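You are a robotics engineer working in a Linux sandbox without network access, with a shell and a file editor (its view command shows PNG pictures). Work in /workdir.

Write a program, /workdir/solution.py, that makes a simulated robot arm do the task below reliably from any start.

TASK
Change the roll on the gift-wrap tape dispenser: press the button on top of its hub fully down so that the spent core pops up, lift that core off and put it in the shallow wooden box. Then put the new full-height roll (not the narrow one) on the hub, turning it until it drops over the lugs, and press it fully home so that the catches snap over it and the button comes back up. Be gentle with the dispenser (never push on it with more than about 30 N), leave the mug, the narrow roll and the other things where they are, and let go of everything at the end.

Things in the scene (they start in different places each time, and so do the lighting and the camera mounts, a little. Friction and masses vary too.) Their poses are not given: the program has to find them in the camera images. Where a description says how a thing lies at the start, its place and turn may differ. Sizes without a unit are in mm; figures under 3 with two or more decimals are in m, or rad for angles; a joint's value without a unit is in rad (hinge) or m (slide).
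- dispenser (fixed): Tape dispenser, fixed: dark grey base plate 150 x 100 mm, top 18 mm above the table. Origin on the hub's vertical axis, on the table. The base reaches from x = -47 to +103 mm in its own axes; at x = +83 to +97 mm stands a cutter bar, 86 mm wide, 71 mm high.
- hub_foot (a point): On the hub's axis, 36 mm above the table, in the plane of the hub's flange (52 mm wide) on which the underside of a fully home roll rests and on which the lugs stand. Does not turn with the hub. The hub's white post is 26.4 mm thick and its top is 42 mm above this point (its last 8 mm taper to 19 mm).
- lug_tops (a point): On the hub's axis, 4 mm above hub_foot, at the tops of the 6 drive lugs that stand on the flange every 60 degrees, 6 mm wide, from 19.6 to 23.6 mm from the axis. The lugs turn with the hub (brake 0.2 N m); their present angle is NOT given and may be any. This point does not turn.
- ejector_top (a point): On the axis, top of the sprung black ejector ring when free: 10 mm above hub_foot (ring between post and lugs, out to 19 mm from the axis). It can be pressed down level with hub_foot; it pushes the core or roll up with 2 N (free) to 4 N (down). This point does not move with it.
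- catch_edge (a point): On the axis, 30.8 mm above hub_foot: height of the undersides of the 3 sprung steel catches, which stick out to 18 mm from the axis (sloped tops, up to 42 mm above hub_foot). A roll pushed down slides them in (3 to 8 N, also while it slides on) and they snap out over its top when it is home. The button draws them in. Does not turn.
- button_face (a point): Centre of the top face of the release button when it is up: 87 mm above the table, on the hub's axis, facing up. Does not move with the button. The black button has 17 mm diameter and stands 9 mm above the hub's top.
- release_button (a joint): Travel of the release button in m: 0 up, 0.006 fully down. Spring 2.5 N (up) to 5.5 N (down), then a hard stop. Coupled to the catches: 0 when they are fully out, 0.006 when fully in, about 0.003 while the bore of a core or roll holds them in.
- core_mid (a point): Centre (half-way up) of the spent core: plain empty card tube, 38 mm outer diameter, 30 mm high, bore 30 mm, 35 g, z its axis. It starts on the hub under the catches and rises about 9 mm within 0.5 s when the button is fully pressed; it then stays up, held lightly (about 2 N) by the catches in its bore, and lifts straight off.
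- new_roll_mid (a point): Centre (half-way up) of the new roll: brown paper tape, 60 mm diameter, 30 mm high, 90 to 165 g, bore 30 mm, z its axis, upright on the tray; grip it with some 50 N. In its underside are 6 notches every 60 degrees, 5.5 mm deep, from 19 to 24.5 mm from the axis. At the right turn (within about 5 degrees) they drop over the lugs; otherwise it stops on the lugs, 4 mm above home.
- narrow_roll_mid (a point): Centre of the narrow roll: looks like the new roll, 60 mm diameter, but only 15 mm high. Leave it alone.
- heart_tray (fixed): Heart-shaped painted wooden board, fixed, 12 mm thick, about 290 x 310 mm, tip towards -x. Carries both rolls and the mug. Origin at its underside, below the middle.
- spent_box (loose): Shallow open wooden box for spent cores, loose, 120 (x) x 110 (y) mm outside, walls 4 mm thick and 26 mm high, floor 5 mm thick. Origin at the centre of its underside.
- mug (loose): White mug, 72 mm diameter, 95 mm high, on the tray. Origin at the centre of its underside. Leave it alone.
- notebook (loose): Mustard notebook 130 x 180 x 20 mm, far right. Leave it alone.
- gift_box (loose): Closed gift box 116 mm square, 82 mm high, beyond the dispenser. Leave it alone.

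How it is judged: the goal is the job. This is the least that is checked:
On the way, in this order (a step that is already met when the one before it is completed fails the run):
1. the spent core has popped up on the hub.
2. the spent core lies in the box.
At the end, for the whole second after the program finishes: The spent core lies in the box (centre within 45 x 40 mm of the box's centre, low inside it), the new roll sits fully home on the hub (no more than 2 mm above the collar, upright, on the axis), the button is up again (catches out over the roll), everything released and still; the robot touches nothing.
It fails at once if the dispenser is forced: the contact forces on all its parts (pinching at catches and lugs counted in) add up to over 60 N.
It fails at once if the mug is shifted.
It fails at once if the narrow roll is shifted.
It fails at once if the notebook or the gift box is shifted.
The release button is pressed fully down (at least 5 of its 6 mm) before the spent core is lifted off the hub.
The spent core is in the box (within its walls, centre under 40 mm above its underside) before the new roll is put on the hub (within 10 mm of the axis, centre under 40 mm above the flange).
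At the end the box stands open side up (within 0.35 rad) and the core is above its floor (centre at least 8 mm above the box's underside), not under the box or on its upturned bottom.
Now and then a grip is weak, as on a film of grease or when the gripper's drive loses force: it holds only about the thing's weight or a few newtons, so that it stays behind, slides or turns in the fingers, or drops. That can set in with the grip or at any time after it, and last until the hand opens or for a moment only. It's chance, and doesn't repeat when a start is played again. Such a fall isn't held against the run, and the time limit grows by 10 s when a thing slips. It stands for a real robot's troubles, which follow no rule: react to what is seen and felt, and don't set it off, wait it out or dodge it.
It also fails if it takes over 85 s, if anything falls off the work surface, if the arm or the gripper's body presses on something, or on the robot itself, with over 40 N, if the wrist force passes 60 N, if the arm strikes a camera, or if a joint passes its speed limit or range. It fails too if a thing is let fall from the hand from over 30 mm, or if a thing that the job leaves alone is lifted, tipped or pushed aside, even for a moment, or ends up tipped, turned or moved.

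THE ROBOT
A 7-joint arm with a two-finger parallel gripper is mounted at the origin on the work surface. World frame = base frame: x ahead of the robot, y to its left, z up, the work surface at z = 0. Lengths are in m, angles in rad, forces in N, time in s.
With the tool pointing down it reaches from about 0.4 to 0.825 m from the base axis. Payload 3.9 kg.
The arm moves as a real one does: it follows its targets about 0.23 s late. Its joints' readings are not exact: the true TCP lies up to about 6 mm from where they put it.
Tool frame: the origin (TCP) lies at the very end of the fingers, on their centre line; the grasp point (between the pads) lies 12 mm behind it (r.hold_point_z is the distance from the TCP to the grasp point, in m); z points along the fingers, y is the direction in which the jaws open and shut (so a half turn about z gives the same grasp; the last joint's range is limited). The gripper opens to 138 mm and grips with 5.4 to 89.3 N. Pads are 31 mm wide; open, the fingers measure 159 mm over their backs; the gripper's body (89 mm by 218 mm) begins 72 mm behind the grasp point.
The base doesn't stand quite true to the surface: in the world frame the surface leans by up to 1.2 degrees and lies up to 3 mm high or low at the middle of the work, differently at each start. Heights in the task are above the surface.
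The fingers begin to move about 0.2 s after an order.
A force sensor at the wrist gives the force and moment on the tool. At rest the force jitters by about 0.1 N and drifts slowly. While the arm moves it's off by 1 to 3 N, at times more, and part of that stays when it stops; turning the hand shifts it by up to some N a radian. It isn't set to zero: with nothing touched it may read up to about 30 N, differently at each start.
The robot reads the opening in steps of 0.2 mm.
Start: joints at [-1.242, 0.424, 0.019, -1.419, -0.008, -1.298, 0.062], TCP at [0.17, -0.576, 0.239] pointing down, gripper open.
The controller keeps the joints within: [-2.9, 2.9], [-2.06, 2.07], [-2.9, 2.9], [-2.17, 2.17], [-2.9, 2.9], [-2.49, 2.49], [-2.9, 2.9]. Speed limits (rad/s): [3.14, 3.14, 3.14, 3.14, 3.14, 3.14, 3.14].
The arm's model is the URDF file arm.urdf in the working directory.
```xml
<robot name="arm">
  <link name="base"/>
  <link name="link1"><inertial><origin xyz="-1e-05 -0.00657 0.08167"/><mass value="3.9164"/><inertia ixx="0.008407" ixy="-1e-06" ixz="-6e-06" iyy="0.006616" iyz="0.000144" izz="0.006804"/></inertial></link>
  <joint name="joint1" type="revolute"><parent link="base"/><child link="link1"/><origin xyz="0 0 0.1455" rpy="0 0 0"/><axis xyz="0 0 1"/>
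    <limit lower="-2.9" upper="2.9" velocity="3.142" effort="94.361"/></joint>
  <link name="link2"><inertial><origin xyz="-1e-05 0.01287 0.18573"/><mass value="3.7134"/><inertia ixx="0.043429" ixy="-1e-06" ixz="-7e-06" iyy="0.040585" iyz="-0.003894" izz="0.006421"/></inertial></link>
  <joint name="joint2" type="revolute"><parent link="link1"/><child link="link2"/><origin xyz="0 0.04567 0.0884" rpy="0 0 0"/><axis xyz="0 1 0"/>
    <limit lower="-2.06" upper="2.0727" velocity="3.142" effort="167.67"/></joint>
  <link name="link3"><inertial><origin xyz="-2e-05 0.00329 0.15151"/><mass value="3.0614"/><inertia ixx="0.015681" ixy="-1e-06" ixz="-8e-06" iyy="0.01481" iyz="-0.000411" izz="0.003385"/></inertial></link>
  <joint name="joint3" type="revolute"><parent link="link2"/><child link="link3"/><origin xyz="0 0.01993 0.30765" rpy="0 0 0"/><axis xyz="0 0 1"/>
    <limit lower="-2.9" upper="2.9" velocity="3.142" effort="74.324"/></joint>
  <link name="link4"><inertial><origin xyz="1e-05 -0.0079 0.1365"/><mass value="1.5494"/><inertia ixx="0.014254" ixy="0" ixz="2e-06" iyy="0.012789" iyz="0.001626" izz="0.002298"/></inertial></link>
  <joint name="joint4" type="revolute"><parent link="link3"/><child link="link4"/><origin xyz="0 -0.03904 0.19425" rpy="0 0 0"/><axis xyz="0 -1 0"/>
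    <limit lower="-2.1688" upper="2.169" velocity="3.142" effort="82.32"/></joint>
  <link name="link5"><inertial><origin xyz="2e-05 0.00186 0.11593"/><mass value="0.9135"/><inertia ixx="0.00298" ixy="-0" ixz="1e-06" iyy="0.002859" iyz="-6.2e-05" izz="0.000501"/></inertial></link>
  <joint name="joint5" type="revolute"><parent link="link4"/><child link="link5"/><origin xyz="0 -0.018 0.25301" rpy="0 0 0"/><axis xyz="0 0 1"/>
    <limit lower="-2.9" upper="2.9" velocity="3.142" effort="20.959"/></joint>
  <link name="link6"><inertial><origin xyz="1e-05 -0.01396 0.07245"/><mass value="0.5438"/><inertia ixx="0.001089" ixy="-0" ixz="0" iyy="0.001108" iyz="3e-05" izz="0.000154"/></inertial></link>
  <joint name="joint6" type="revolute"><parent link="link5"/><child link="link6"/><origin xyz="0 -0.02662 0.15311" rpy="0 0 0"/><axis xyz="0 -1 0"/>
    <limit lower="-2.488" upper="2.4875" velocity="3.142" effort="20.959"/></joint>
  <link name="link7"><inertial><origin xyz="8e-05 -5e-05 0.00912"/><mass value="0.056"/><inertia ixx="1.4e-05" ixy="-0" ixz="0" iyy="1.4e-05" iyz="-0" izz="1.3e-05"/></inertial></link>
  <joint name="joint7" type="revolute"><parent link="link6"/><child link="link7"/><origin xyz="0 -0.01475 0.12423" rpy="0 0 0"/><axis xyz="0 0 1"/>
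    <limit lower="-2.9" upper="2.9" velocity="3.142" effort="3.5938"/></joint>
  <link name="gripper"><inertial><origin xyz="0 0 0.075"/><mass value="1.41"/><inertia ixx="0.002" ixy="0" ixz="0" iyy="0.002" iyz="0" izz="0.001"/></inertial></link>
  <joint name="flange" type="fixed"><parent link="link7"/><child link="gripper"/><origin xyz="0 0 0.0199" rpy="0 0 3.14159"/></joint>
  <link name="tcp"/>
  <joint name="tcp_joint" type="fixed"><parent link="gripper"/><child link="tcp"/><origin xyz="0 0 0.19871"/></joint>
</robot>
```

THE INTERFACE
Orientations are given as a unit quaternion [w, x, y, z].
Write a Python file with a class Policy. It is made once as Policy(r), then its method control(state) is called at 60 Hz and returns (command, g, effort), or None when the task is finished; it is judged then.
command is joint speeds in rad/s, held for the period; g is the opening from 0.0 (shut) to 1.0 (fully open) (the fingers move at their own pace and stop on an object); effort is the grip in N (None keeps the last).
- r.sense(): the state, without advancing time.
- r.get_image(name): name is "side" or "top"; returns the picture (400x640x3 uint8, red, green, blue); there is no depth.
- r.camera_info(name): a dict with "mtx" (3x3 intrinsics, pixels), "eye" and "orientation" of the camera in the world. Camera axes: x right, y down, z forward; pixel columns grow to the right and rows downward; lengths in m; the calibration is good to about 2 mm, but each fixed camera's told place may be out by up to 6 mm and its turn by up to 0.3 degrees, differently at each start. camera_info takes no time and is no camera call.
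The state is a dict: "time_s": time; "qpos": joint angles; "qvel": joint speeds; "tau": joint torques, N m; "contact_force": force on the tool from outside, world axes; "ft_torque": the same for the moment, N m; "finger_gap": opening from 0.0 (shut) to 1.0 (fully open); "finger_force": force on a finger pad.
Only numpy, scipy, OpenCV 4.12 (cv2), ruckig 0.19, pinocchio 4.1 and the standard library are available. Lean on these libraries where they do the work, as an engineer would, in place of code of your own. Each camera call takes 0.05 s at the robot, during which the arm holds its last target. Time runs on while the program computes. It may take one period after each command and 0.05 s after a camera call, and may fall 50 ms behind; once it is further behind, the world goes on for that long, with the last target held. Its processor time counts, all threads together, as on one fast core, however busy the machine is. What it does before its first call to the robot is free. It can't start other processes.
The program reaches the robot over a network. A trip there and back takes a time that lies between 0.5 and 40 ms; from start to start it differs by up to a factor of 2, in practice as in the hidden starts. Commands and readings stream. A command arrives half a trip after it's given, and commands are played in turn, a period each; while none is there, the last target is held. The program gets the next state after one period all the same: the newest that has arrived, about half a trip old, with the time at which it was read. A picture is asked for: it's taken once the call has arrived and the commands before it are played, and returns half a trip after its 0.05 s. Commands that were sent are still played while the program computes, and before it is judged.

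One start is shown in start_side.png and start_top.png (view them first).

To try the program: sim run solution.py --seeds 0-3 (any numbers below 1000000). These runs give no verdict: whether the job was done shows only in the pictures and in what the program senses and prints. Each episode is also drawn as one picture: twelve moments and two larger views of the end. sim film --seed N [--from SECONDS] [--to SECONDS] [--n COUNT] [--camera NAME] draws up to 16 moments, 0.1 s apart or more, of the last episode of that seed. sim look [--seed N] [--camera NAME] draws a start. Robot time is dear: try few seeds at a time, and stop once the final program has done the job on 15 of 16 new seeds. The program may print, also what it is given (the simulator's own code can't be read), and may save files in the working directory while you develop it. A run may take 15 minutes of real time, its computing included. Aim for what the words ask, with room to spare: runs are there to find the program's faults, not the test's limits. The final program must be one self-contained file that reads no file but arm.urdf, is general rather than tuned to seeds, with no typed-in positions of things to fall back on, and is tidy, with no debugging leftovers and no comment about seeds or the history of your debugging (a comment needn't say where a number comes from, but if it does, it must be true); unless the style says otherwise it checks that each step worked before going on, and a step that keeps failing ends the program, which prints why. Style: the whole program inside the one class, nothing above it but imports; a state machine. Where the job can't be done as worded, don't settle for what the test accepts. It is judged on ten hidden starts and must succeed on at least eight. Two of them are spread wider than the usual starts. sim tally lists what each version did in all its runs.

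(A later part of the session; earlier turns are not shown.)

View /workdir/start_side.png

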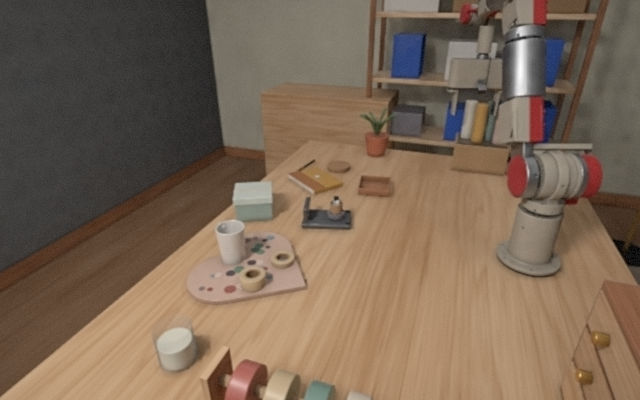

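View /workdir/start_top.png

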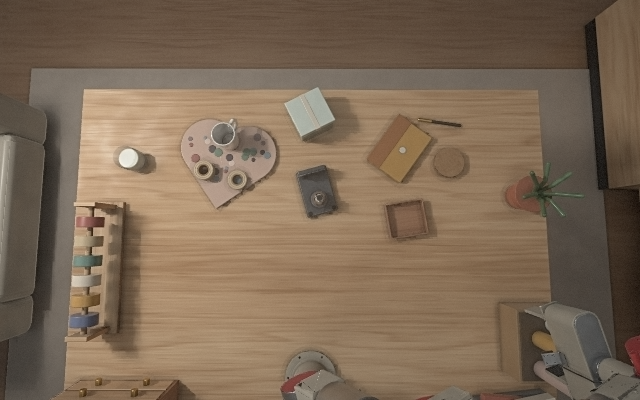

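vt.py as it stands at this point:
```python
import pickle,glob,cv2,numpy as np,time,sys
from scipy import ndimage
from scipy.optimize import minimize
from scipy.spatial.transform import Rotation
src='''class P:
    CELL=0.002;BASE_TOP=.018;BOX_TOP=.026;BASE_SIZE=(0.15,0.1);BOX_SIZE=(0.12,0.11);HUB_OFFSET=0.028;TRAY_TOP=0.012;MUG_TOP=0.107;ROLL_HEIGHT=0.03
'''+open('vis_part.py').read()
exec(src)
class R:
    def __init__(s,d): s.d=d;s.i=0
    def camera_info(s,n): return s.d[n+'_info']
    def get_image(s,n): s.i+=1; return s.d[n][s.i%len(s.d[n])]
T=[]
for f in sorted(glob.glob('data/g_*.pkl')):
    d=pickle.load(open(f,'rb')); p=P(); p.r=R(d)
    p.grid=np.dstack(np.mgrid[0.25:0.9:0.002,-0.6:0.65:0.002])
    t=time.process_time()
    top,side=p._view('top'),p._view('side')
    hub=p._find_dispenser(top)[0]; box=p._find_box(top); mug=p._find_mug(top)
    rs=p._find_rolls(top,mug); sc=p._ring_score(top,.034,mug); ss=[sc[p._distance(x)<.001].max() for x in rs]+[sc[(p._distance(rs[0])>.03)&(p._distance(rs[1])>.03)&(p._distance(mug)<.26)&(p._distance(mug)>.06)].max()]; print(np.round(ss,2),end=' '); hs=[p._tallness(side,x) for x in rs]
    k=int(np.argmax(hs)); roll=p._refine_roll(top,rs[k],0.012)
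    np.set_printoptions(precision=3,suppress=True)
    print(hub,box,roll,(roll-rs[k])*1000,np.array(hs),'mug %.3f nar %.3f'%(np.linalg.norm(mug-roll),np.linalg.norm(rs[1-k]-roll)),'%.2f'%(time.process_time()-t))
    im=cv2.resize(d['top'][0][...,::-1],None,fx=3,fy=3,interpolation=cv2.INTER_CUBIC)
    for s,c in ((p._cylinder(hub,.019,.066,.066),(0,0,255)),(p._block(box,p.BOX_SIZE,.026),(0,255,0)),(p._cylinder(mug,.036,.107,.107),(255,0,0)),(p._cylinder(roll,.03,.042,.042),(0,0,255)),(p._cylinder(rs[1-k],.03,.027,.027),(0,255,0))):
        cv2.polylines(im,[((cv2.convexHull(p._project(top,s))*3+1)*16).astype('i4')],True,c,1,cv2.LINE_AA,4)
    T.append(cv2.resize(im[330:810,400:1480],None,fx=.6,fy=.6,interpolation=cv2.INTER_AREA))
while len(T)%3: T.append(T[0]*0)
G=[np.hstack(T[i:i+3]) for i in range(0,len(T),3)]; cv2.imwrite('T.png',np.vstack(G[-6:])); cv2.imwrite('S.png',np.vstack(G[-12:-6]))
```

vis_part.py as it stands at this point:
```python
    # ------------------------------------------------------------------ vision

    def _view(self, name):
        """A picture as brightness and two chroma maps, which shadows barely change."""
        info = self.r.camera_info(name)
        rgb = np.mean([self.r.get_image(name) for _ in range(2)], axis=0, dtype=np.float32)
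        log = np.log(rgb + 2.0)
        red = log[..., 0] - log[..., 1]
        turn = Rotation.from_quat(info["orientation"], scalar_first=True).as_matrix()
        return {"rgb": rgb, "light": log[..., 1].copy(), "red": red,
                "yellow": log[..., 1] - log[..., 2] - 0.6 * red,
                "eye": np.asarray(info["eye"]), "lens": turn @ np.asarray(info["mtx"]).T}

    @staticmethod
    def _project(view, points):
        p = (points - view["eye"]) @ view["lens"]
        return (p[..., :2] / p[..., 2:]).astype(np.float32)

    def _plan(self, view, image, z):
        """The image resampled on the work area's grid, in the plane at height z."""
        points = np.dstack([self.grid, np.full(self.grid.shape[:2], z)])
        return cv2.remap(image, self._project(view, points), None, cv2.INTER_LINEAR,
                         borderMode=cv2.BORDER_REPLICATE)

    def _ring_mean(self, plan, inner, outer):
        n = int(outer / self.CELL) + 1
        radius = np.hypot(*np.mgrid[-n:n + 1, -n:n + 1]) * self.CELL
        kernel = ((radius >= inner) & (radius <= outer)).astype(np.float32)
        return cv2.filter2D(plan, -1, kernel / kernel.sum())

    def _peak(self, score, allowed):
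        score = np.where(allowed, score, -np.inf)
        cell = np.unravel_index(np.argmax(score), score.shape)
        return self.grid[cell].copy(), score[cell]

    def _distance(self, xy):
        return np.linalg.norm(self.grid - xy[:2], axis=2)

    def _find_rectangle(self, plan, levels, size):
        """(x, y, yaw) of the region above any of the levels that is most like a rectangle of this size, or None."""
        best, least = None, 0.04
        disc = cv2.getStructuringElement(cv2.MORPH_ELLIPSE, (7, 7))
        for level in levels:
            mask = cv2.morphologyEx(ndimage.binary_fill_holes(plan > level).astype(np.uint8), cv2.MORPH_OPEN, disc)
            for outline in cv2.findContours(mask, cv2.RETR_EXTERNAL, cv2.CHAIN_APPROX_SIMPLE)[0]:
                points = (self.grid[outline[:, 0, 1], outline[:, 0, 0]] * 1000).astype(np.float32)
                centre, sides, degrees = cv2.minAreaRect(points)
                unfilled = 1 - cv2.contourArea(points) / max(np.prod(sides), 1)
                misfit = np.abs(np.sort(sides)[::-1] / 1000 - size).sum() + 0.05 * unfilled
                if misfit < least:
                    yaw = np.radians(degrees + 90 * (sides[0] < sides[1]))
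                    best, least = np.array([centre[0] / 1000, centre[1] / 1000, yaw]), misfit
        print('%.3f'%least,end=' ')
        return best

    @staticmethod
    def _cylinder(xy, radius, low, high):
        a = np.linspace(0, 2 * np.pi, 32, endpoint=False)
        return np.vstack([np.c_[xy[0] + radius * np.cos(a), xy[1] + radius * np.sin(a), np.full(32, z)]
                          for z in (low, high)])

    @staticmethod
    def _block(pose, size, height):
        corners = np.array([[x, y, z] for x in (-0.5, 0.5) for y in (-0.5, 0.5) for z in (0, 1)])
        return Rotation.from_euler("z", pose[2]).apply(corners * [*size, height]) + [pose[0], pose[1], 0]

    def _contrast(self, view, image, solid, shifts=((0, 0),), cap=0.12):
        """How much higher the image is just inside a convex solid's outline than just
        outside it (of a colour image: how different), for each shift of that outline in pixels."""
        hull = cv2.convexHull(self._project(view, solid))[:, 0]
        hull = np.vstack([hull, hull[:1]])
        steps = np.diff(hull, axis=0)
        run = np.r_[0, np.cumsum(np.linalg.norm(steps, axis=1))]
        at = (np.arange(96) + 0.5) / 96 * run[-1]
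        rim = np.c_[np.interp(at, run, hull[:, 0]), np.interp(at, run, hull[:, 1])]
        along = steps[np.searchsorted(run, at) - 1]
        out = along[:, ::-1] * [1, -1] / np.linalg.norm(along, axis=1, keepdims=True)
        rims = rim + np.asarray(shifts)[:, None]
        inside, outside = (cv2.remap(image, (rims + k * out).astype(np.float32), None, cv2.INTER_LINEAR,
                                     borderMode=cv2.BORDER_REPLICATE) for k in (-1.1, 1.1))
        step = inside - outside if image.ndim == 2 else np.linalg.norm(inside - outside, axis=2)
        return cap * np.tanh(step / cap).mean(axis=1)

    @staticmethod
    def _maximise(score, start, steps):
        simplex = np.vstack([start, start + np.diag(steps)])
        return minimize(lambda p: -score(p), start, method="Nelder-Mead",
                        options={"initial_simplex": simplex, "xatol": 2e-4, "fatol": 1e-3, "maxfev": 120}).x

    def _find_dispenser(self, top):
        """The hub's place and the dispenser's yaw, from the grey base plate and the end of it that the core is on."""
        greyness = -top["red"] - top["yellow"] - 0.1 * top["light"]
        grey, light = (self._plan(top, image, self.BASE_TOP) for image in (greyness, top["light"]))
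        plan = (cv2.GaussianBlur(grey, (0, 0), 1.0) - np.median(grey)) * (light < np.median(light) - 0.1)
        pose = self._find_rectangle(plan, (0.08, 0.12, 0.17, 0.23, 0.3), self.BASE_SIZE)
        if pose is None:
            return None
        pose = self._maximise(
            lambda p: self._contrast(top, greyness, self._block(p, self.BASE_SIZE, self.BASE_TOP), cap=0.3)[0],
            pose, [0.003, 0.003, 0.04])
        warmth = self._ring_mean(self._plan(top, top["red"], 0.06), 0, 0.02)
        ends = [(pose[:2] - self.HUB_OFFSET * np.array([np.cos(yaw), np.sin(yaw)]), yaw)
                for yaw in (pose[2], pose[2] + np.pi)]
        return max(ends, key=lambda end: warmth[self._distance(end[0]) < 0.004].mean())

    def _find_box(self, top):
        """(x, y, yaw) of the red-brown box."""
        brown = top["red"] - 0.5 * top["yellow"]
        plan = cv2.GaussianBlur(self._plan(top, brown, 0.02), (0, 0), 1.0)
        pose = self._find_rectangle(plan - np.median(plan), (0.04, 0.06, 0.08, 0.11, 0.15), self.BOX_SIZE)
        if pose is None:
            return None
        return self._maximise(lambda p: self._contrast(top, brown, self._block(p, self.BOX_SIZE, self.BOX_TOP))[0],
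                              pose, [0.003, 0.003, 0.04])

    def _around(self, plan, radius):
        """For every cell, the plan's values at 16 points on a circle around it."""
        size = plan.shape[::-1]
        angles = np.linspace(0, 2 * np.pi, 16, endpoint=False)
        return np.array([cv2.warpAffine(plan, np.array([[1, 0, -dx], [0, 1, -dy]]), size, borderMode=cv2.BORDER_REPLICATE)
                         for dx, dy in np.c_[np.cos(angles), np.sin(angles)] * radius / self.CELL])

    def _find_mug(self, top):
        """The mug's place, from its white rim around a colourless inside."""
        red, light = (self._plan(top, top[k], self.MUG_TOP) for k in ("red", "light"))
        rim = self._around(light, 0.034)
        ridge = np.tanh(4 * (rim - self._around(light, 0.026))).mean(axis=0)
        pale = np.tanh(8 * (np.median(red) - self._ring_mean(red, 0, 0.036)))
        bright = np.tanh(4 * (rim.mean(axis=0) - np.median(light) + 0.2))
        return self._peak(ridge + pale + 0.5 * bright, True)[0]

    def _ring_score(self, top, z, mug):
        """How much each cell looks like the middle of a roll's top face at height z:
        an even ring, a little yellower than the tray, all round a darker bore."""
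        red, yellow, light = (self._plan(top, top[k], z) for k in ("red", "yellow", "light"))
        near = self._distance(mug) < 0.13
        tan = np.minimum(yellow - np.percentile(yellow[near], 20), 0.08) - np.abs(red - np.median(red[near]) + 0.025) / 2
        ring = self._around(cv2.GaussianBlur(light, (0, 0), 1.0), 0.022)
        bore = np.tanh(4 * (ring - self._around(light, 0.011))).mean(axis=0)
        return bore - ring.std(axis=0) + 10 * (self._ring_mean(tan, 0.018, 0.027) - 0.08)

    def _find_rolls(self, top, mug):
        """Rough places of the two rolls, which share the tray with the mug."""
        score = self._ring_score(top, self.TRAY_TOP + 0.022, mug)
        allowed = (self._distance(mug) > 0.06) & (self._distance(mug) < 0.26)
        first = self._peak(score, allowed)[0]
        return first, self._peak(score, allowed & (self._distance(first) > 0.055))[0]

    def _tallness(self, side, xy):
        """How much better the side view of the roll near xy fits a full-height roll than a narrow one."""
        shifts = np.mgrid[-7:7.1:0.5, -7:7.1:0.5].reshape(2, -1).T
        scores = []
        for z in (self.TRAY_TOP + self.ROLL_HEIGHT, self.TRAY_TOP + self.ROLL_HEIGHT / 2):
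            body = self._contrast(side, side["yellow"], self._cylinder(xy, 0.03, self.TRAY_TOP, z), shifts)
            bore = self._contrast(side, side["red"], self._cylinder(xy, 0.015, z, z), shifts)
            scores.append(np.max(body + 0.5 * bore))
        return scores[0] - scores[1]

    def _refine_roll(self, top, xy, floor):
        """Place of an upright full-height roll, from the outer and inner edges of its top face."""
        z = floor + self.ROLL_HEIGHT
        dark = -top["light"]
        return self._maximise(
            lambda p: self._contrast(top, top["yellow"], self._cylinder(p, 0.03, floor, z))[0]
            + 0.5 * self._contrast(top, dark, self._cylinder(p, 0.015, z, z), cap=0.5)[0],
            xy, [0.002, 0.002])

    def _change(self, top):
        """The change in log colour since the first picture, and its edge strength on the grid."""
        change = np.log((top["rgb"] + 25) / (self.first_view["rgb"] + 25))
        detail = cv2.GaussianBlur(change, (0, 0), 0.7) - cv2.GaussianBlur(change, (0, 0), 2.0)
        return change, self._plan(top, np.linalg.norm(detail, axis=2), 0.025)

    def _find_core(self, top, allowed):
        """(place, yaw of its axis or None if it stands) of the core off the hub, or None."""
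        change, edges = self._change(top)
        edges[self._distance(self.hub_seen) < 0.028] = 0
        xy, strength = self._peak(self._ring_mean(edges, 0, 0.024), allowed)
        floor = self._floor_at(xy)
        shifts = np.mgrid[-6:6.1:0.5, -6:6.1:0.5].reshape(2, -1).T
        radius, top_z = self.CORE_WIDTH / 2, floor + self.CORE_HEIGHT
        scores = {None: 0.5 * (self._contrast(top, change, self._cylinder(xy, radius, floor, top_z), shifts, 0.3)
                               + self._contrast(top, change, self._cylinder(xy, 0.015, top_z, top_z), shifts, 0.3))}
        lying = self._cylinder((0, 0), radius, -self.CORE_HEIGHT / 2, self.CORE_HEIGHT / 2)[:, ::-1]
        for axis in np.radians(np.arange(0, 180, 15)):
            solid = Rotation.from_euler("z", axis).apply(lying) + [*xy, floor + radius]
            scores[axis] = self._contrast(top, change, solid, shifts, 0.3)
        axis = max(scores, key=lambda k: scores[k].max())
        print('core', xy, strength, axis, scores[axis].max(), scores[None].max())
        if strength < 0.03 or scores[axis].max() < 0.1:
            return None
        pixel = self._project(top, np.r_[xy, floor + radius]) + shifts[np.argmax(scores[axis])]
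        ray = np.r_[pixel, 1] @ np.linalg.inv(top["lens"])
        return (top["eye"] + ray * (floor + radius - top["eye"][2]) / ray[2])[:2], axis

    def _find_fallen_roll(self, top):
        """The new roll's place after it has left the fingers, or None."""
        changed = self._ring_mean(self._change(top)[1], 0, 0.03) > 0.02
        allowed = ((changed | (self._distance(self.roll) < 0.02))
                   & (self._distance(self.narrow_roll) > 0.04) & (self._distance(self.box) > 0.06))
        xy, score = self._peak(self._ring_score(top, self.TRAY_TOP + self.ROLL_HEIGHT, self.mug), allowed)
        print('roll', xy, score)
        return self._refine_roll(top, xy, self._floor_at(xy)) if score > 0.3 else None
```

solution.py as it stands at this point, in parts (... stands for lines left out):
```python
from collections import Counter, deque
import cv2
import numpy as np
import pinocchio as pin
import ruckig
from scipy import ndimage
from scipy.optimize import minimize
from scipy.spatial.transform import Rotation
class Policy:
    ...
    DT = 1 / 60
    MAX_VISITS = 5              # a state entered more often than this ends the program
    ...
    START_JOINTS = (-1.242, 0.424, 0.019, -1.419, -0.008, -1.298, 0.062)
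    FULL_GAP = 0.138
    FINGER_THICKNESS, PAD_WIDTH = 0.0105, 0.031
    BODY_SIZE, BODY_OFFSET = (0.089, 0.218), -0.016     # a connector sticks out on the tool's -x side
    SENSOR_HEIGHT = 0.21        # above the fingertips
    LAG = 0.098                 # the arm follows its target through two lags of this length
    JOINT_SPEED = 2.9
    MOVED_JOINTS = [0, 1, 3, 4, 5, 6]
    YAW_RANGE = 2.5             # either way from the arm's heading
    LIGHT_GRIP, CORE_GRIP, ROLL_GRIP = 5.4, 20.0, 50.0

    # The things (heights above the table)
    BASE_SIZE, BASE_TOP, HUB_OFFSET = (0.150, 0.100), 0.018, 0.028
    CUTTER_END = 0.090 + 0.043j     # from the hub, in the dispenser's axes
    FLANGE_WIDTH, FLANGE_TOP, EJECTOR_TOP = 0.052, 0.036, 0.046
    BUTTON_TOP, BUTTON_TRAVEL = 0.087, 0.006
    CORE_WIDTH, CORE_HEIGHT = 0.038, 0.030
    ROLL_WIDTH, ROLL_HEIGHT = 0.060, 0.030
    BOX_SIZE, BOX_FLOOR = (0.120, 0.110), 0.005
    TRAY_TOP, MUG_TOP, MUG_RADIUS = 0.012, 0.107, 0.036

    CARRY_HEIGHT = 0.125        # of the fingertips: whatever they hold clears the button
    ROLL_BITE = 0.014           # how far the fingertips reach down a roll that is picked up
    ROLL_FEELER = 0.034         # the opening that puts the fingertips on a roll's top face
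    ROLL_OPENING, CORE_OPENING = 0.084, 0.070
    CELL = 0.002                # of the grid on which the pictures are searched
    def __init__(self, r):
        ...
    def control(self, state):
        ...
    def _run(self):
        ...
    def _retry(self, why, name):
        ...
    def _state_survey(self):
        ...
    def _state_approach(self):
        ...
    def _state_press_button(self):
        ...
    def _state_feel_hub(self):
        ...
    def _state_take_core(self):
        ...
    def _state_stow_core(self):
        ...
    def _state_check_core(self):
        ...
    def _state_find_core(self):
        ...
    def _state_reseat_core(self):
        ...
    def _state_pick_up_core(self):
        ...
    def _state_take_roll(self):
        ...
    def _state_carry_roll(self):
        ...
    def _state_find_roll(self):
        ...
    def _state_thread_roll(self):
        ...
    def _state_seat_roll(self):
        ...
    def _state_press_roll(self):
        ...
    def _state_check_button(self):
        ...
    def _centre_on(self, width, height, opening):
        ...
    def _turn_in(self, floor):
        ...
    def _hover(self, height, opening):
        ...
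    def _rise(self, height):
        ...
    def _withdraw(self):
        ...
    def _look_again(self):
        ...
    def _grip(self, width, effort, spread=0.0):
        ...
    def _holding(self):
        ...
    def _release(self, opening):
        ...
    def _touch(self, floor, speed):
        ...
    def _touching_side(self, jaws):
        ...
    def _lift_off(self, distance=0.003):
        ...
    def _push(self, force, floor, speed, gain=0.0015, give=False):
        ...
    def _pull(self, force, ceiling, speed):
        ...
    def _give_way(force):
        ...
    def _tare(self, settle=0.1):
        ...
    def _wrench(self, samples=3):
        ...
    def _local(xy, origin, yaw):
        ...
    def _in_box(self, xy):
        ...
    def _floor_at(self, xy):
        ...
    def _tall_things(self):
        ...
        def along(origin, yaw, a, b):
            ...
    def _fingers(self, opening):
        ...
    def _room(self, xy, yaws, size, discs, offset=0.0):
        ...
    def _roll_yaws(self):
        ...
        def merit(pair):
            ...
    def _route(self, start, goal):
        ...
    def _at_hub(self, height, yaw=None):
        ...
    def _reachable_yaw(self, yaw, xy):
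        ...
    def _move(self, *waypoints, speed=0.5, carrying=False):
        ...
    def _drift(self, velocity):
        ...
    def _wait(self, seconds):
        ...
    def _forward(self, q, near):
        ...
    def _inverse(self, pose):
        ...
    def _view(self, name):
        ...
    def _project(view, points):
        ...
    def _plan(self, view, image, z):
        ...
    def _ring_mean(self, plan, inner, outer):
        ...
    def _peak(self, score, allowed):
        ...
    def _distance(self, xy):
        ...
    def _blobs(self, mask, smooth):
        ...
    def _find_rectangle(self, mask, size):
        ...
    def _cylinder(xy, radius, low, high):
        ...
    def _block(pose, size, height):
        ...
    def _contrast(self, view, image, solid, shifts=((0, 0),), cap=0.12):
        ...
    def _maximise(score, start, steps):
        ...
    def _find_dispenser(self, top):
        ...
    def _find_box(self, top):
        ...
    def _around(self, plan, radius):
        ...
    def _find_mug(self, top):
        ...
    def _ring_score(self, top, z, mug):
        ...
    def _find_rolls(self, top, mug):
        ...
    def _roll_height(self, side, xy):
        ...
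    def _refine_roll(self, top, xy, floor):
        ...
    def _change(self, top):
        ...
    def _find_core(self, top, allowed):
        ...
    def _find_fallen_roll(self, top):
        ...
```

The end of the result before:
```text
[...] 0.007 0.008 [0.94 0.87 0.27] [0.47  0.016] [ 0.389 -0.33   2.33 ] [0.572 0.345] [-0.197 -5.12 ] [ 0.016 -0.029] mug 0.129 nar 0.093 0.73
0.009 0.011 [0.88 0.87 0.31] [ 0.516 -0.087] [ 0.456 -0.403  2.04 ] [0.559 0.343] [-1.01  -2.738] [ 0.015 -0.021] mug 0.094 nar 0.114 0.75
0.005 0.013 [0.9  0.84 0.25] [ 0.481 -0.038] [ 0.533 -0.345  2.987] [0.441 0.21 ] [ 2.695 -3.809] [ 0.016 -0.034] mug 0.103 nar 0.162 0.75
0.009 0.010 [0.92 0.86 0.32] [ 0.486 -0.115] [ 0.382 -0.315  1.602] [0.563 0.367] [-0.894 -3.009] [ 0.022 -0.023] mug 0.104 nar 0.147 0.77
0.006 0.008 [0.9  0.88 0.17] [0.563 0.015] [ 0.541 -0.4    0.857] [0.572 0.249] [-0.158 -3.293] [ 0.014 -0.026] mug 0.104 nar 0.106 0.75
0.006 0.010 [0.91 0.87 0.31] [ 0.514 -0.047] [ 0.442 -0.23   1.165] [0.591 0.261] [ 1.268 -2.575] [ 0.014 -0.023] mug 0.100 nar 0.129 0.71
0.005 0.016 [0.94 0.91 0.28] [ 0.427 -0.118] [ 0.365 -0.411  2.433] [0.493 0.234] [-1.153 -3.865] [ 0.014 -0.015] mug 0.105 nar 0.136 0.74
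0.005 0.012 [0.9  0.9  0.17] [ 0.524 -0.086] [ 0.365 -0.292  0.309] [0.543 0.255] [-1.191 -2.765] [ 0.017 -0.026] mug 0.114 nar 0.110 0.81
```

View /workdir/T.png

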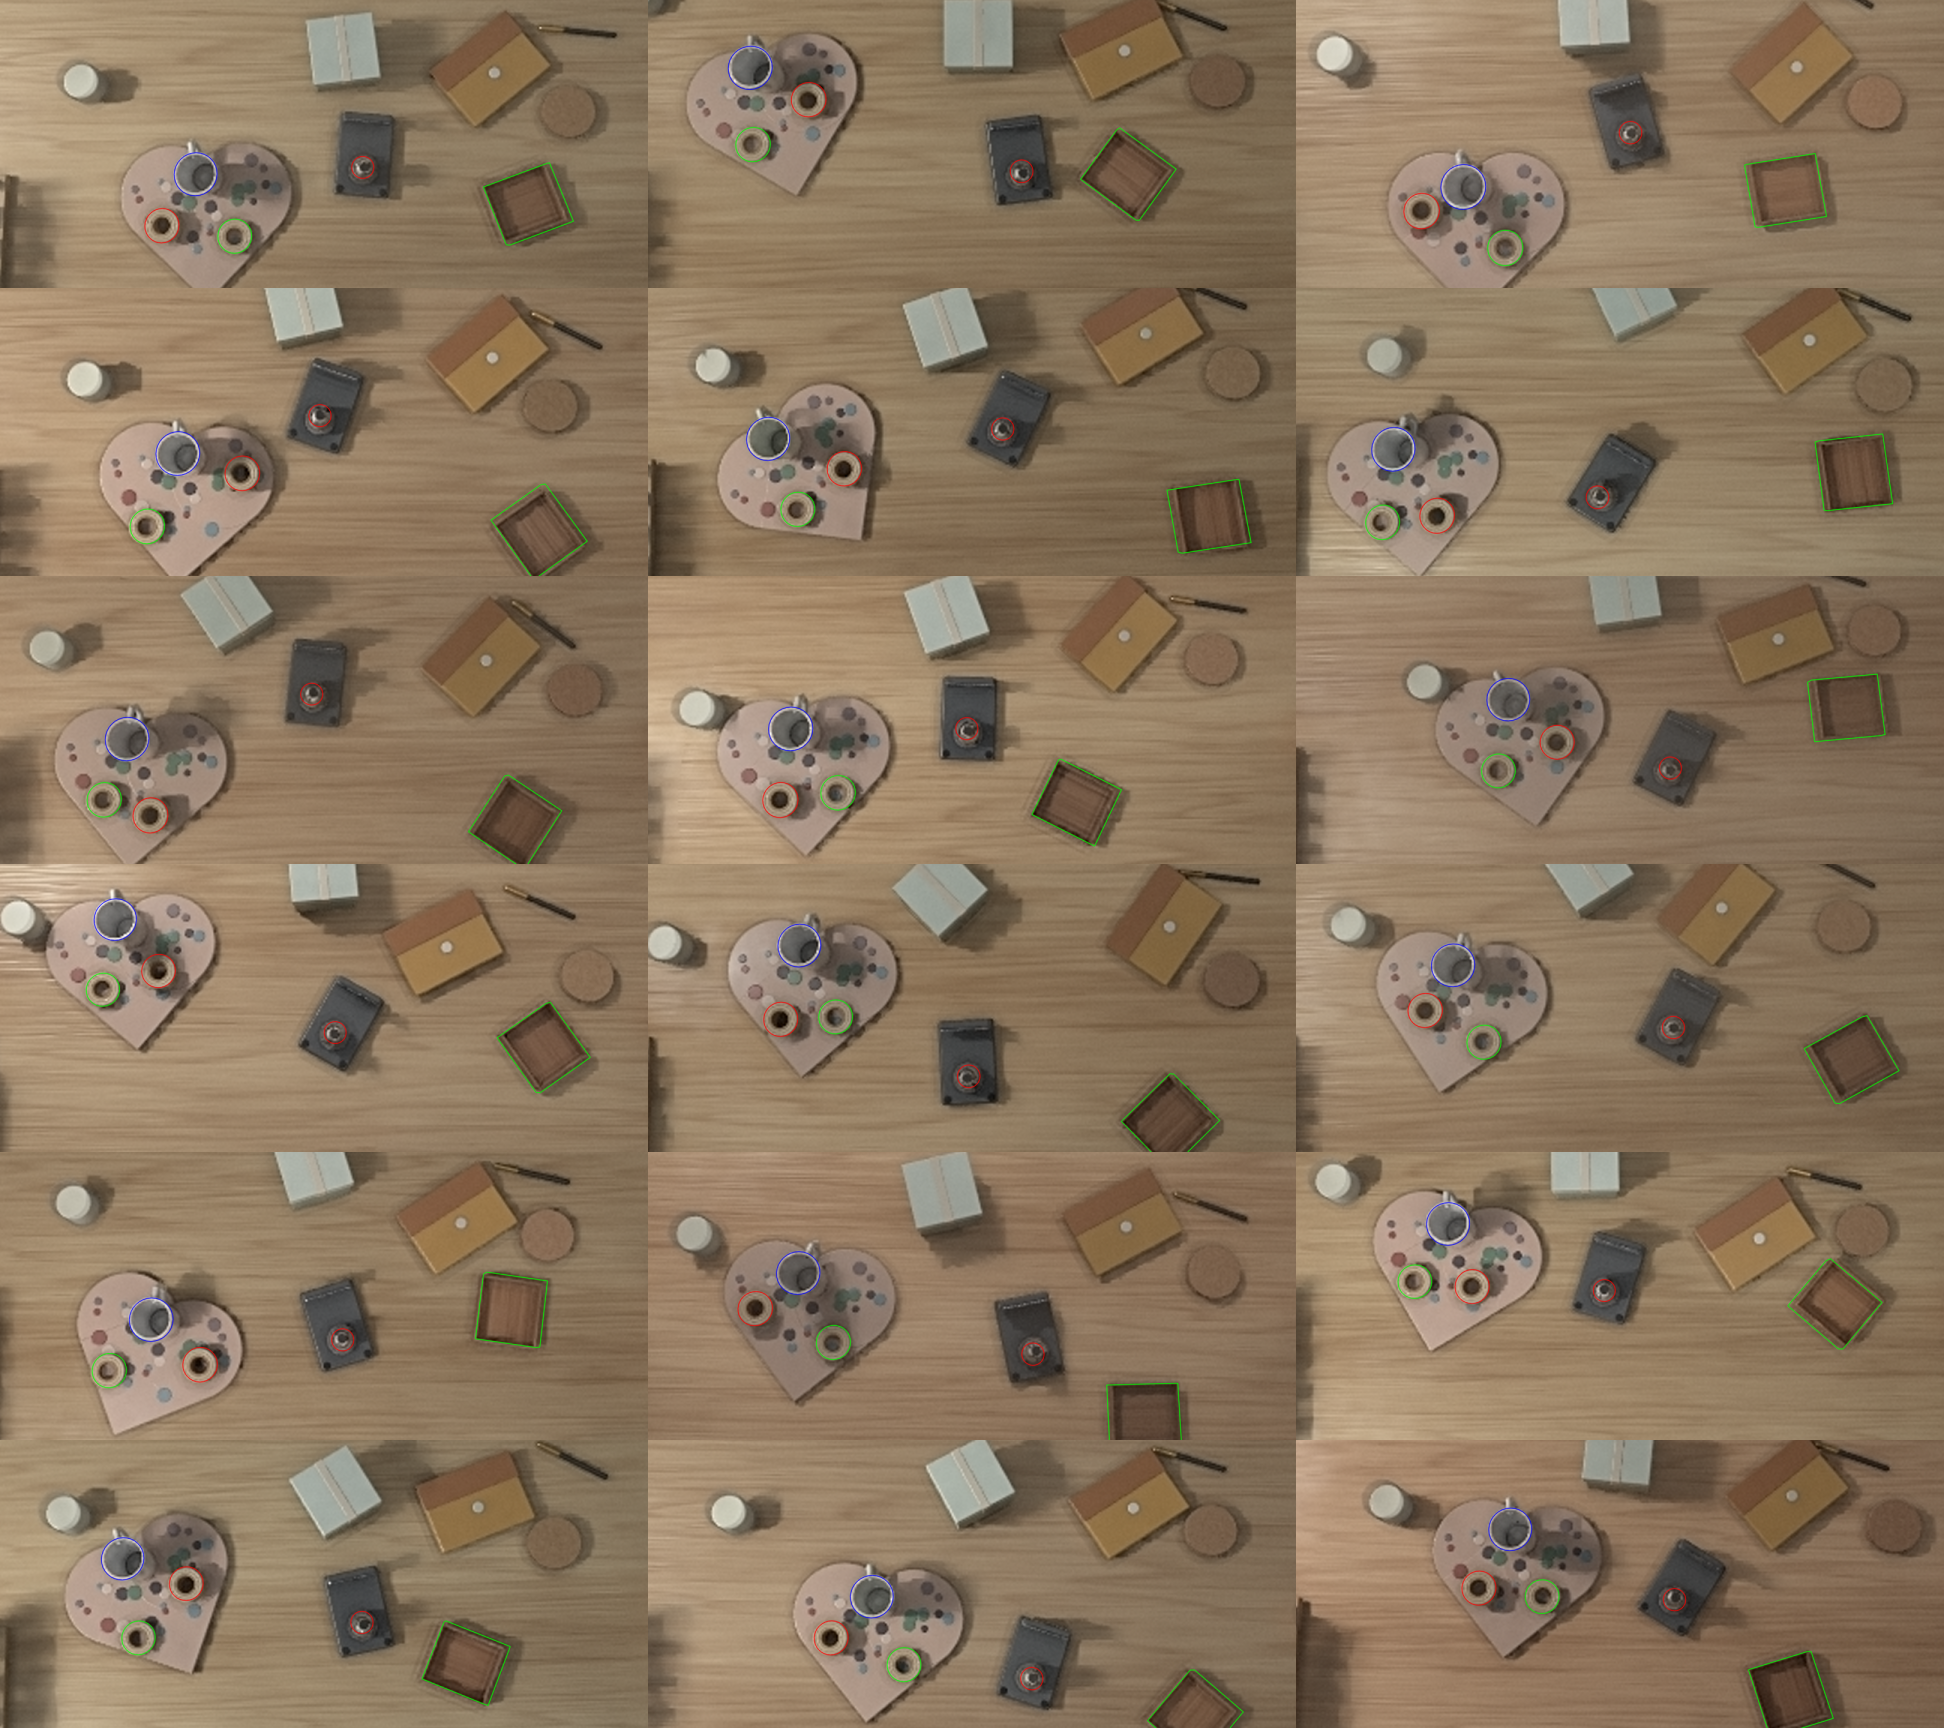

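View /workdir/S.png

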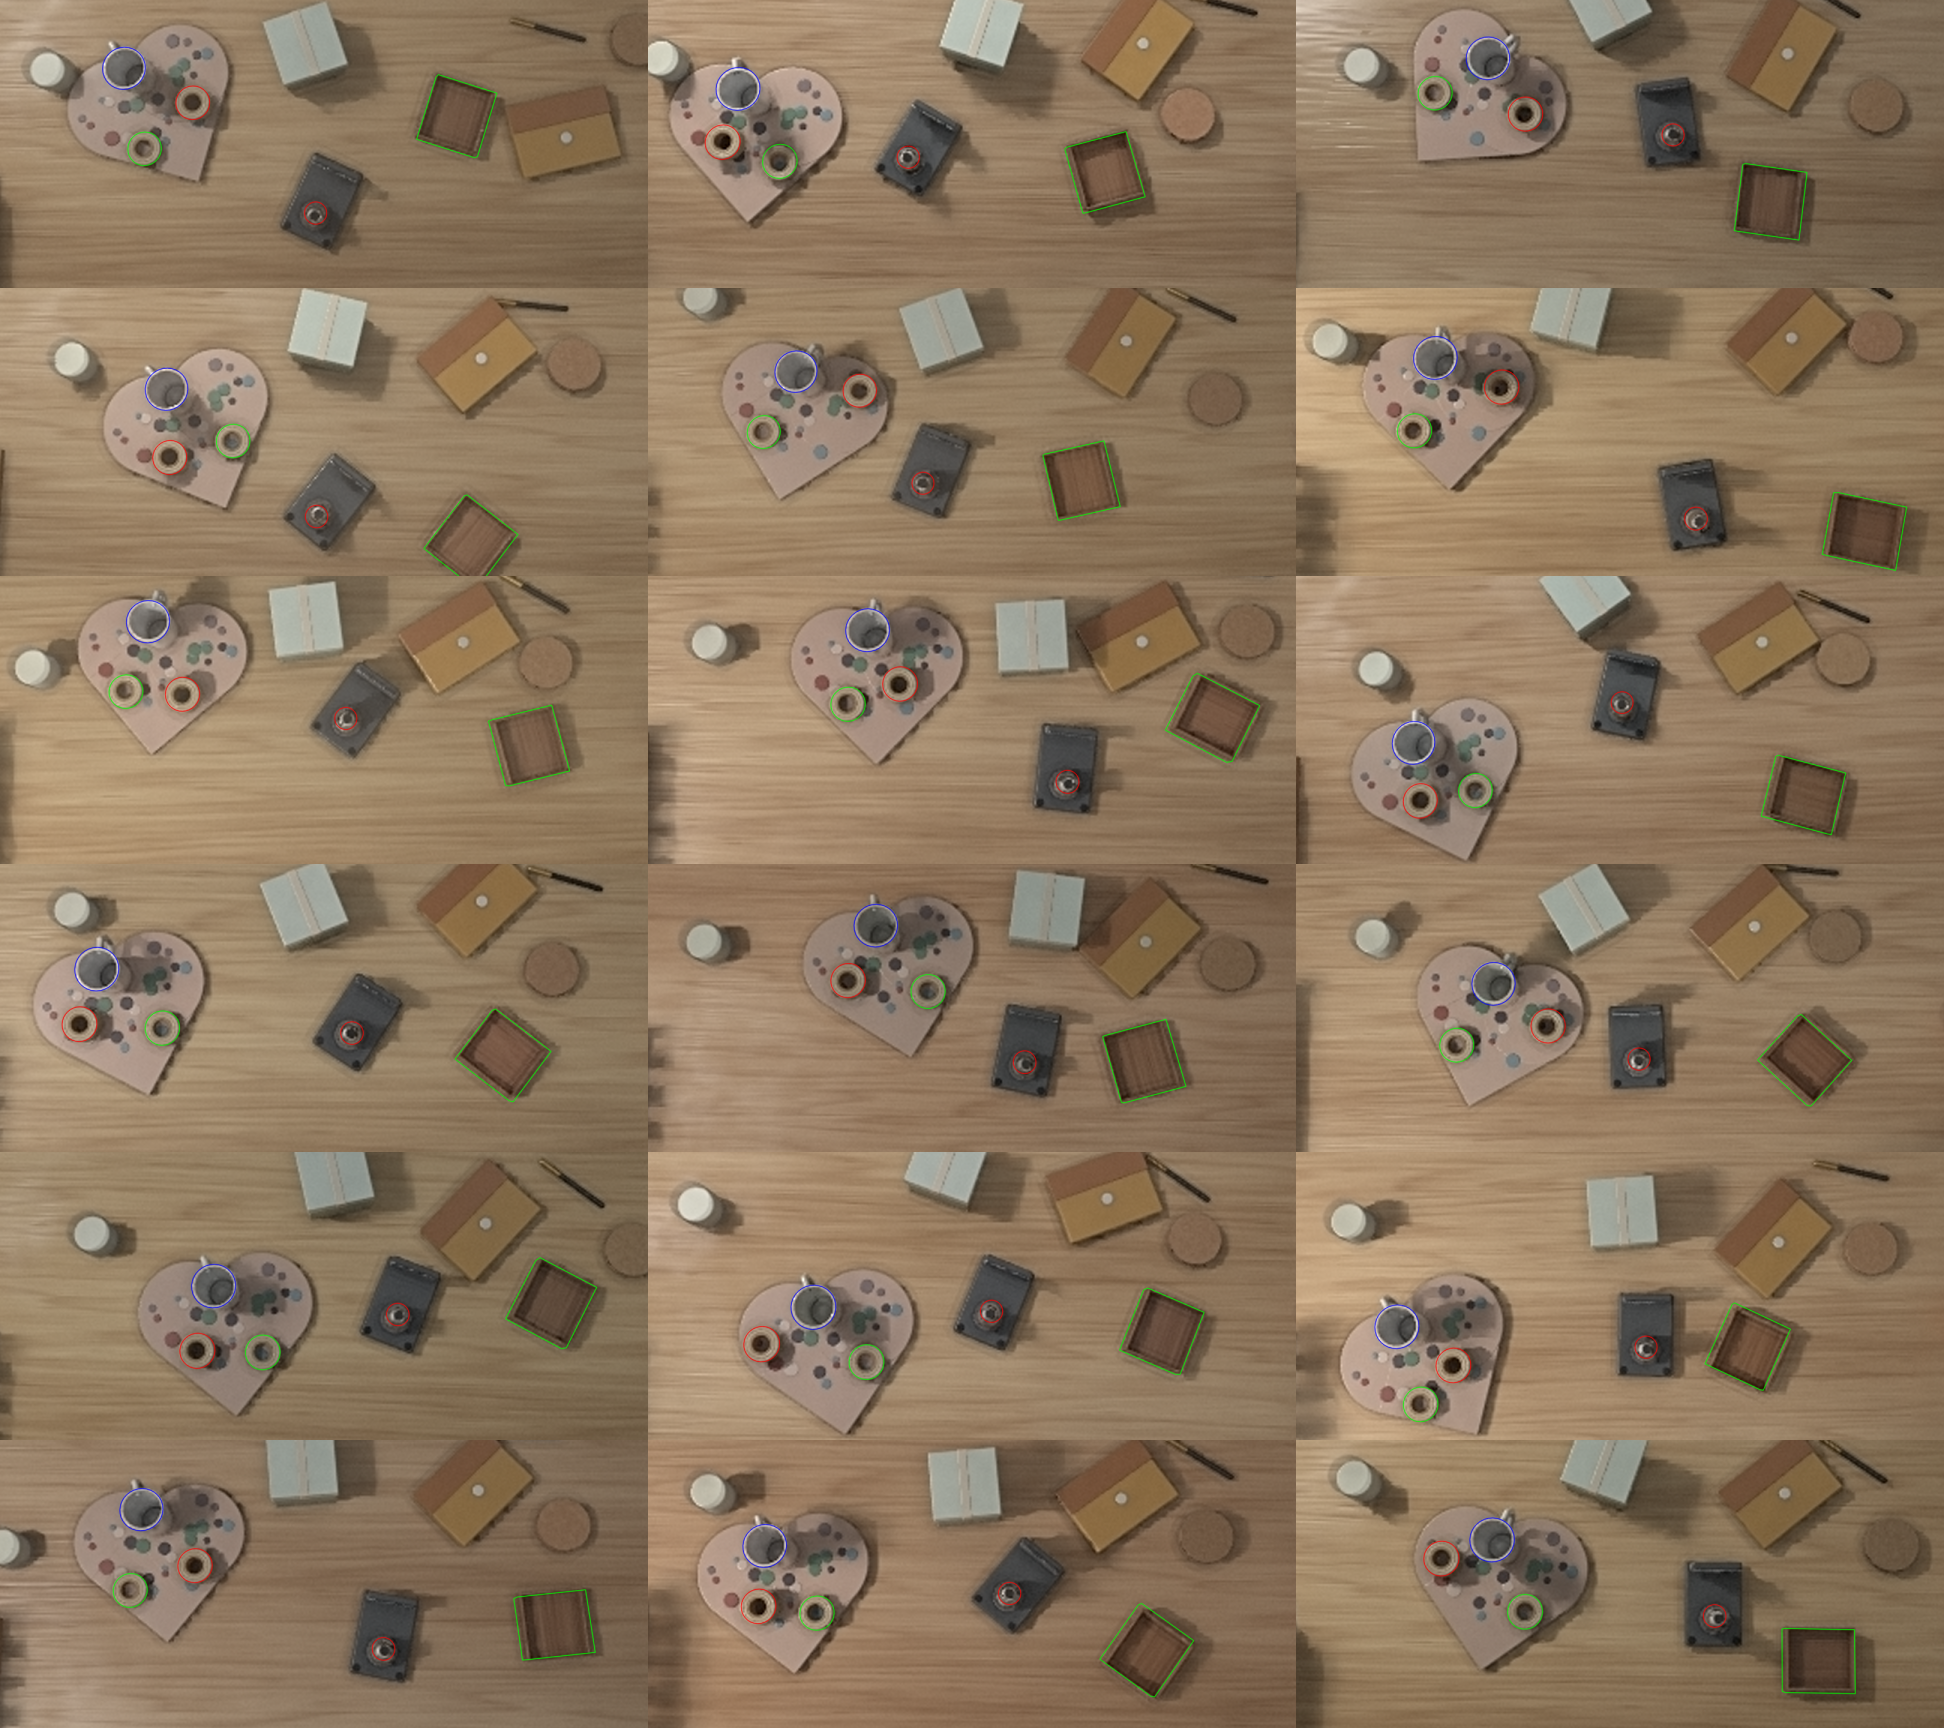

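```bash
cd /workdir; python3 - <<'E'
s=open('vis_part.py').read()
def rep(a,b,new):
    global s
    i=s.index(a); j=s.index(b,i); s=s[:i]+new+s[j:]
def sub(a,b):
    global s
    assert a in s,a
    s=s.replace(a,b)
sub("        print('%.3f'%least,end=' ')\n","")
rep('    @staticmethod\n    def _maximise','    def _find_dispenser','''    def _nearby(self, view, xy, z, reach, step):
        """Places within reach of xy, and how many pixels a thing at height z moves if it is put there."""
        places = xy[:2] + np.mgrid[-reach:reach + 1e-6:step, -reach:reach + 1e-6:step].reshape(2, -1).T
        pixels = self._project(view, np.c_[places, np.full(len(places), z)])
        return places, pixels - self._project(view, np.r_[xy[:2], z])

''')
rep('        pose = self._maximise(\n            lambda p: self._contrast(top, greyness','    def _find_box','''        z = self.FLANGE_TOP + self.CORE_HEIGHT
        warmth = self._ring_mean(self._plan(top, top["red"], z), 0, 0.02)
        ends = [(pose[:2] - self.HUB_OFFSET * np.array([np.cos(yaw), np.sin(yaw)]), yaw)
                for yaw in (pose[2], pose[2] + np.pi)]
        xy, yaw = max(ends, key=lambda end: warmth[self._distance(end[0]) < 0.004].mean())
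        places, shifts = self._nearby(top, xy, z, 0.012, 0.0005)
        rim = self._cylinder(xy, self.CORE_WIDTH / 2 + 0.001, z, z)
        score = self._contrast(top, top["light"] + 3 * top["red"], rim, shifts, cap=0.5)
        return places[np.argmax(score)], yaw

''')
sub('''the end of it that the core is on."""''','''the rim of the core near one end of it."""''')
sub('''yaw, from the grey base plate and the rim''','''yaw, from the grey base plate
        and the rim''')
rep('        return self._maximise(lambda p: self._contrast(top, brown','    def _around','''        places, shifts = self._nearby(top, pose, self.BOX_TOP, 0.018, 0.0015)
        yaws = pose[2] + np.array([0, np.pi / 2])
        scores = [self._contrast(top, brown, self._block([*pose[:2], yaw], self.BOX_SIZE, self.BOX_TOP), shifts)
                  for yaw in yaws]
        turn, place = np.unravel_index(np.argmax(scores), np.shape(scores))
        return np.r_[places[place], yaws[turn]]

''')
rep('        dark = -top["light"]','    def _change','''        places, shifts = self._nearby(top, xy, z, 0.008, 0.0005)
        body = self._contrast(top, top["yellow"], self._cylinder(xy, self.ROLL_WIDTH / 2, floor, z), shifts)
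        bore = self._contrast(top, -top["light"], self._cylinder(xy, self.BORE / 2, z, z), shifts, cap=0.5)
        return places[np.argmax(body + 0.5 * bore)]

''')
sub("self._cylinder(xy, 0.015,","self._cylinder(xy, self.BORE / 2,")
sub("self._cylinder(xy, 0.03,","self._cylinder(xy, self.ROLL_WIDTH / 2,")
sub("        shifts = np.mgrid[-6:6.1:0.5, -6:6.1:0.5].reshape(2, -1).T\n","        places, shifts = self._nearby(top, xy, floor + self.CORE_HEIGHT, 0.02, 0.002)\n")
rep('        pixel = self._project(top, np.r_[xy, floor','    def _find_fallen','''        return places[np.argmax(scores[axis])], axis

''')
sub("shifts=((0, 0),), cap","shifts, cap"); sub("np.asarray(shifts)[:, None]","shifts[:, None]")
open('vis_part.py','w').write(s)
s=open('main_part.py').read()
sub("    ROLL_WIDTH, ROLL_HEIGHT = 0.060, 0.030","    ROLL_WIDTH, ROLL_HEIGHT, BORE = 0.060, 0.030, 0.030")
sub("from scipy.optimize import minimize\n","")
open('main_part.py','w').write(s)
v=open('vt.py').read().replace("CELL=0.002;","CELL=0.002;BORE=.03;ROLL_WIDTH=.06;CORE_WIDTH=.038;CORE_HEIGHT=.03;FLANGE_TOP=.036;")
v=v.replace("T=[]","T=[];Z=[]").replace("    T.append(cv2.res","""    cr=lambda xy,z,n:cv2.resize(cv2.getRectSubPix(im,(n,n),tuple(map(float,p._project(top,np.r_[xy[:2],z])*3+1))),(160,160),interpolation=cv2.INTER_CUBIC)
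    Z.append(np.hstack([cr(hub,.066,80),cr(box,.02,170)]))
    T.append(cv2.res""")+"\ncv2.imwrite('Z.png',np.vstack([np.hstack(Z[i:i+6]) for i in range(0,48,6)]))"
open('vt.py','w').write(v)
E
OMP_NUM_THREADS=1 python3 vt.py | head -8
```

View /workdir/Z.png

```text
[0.91 0.9  0.1 ] [0.497 0.038] [ 0.492 -0.398  2.09 ] [0.603 0.27 ] [-0.5 -4. ] [ 0.017 -0.018] mug 0.114 nar 0.114 0.83
[0.91 0.83 0.23] [0.45  0.089] [ 0.487 -0.239  0.818] [0.634 0.228] [-2.5 -2. ] [ 0.016 -0.033] mug 0.114 nar 0.134 0.69
[0.9  0.88 0.08] [ 0.529 -0.093] [ 0.447 -0.415  2.976] [0.591 0.169] [-1.5 -3.5] [ 0.014 -0.029] mug 0.113 nar 0.147 0.72
[0.92 0.9  0.17] [ 0.546 -0.079] [ 0.565 -0.418  3.431] [0.558 0.319] [-0.5 -3.5] [ 0.017 -0.018] mug 0.100 nar 0.139 0.73
[0.94 0.89 0.27] [0.49  0.057] [ 0.503 -0.382  0.245] [0.505 0.475] [-1. -5.] [ 0.028 -0.019] mug 0.112 nar 0.154 0.76
[0.89 0.89 0.06] [ 0.507 -0.114] [ 0.437 -0.353  2.793] [0.618 0.086] [-2. -2.] [-0.024  0.013] mug 0.115 nar 0.128 0.72
[0.91 0.89 0.12] [0.546 0.051] [ 0.494 -0.293  1.006] [0.611 0.277] [-0.5 -3.5] [ 0.018 -0.019] mug 0.103 nar 0.105 0.82
[0.92 0.91 0.17] [0.584 0.045] [ 0.41  -0.27   2.567] [0.369 0.32 ] [ 3.  -2.5] [ 0.013 -0.015] mug 0.137 nar 0.118 0.74
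```

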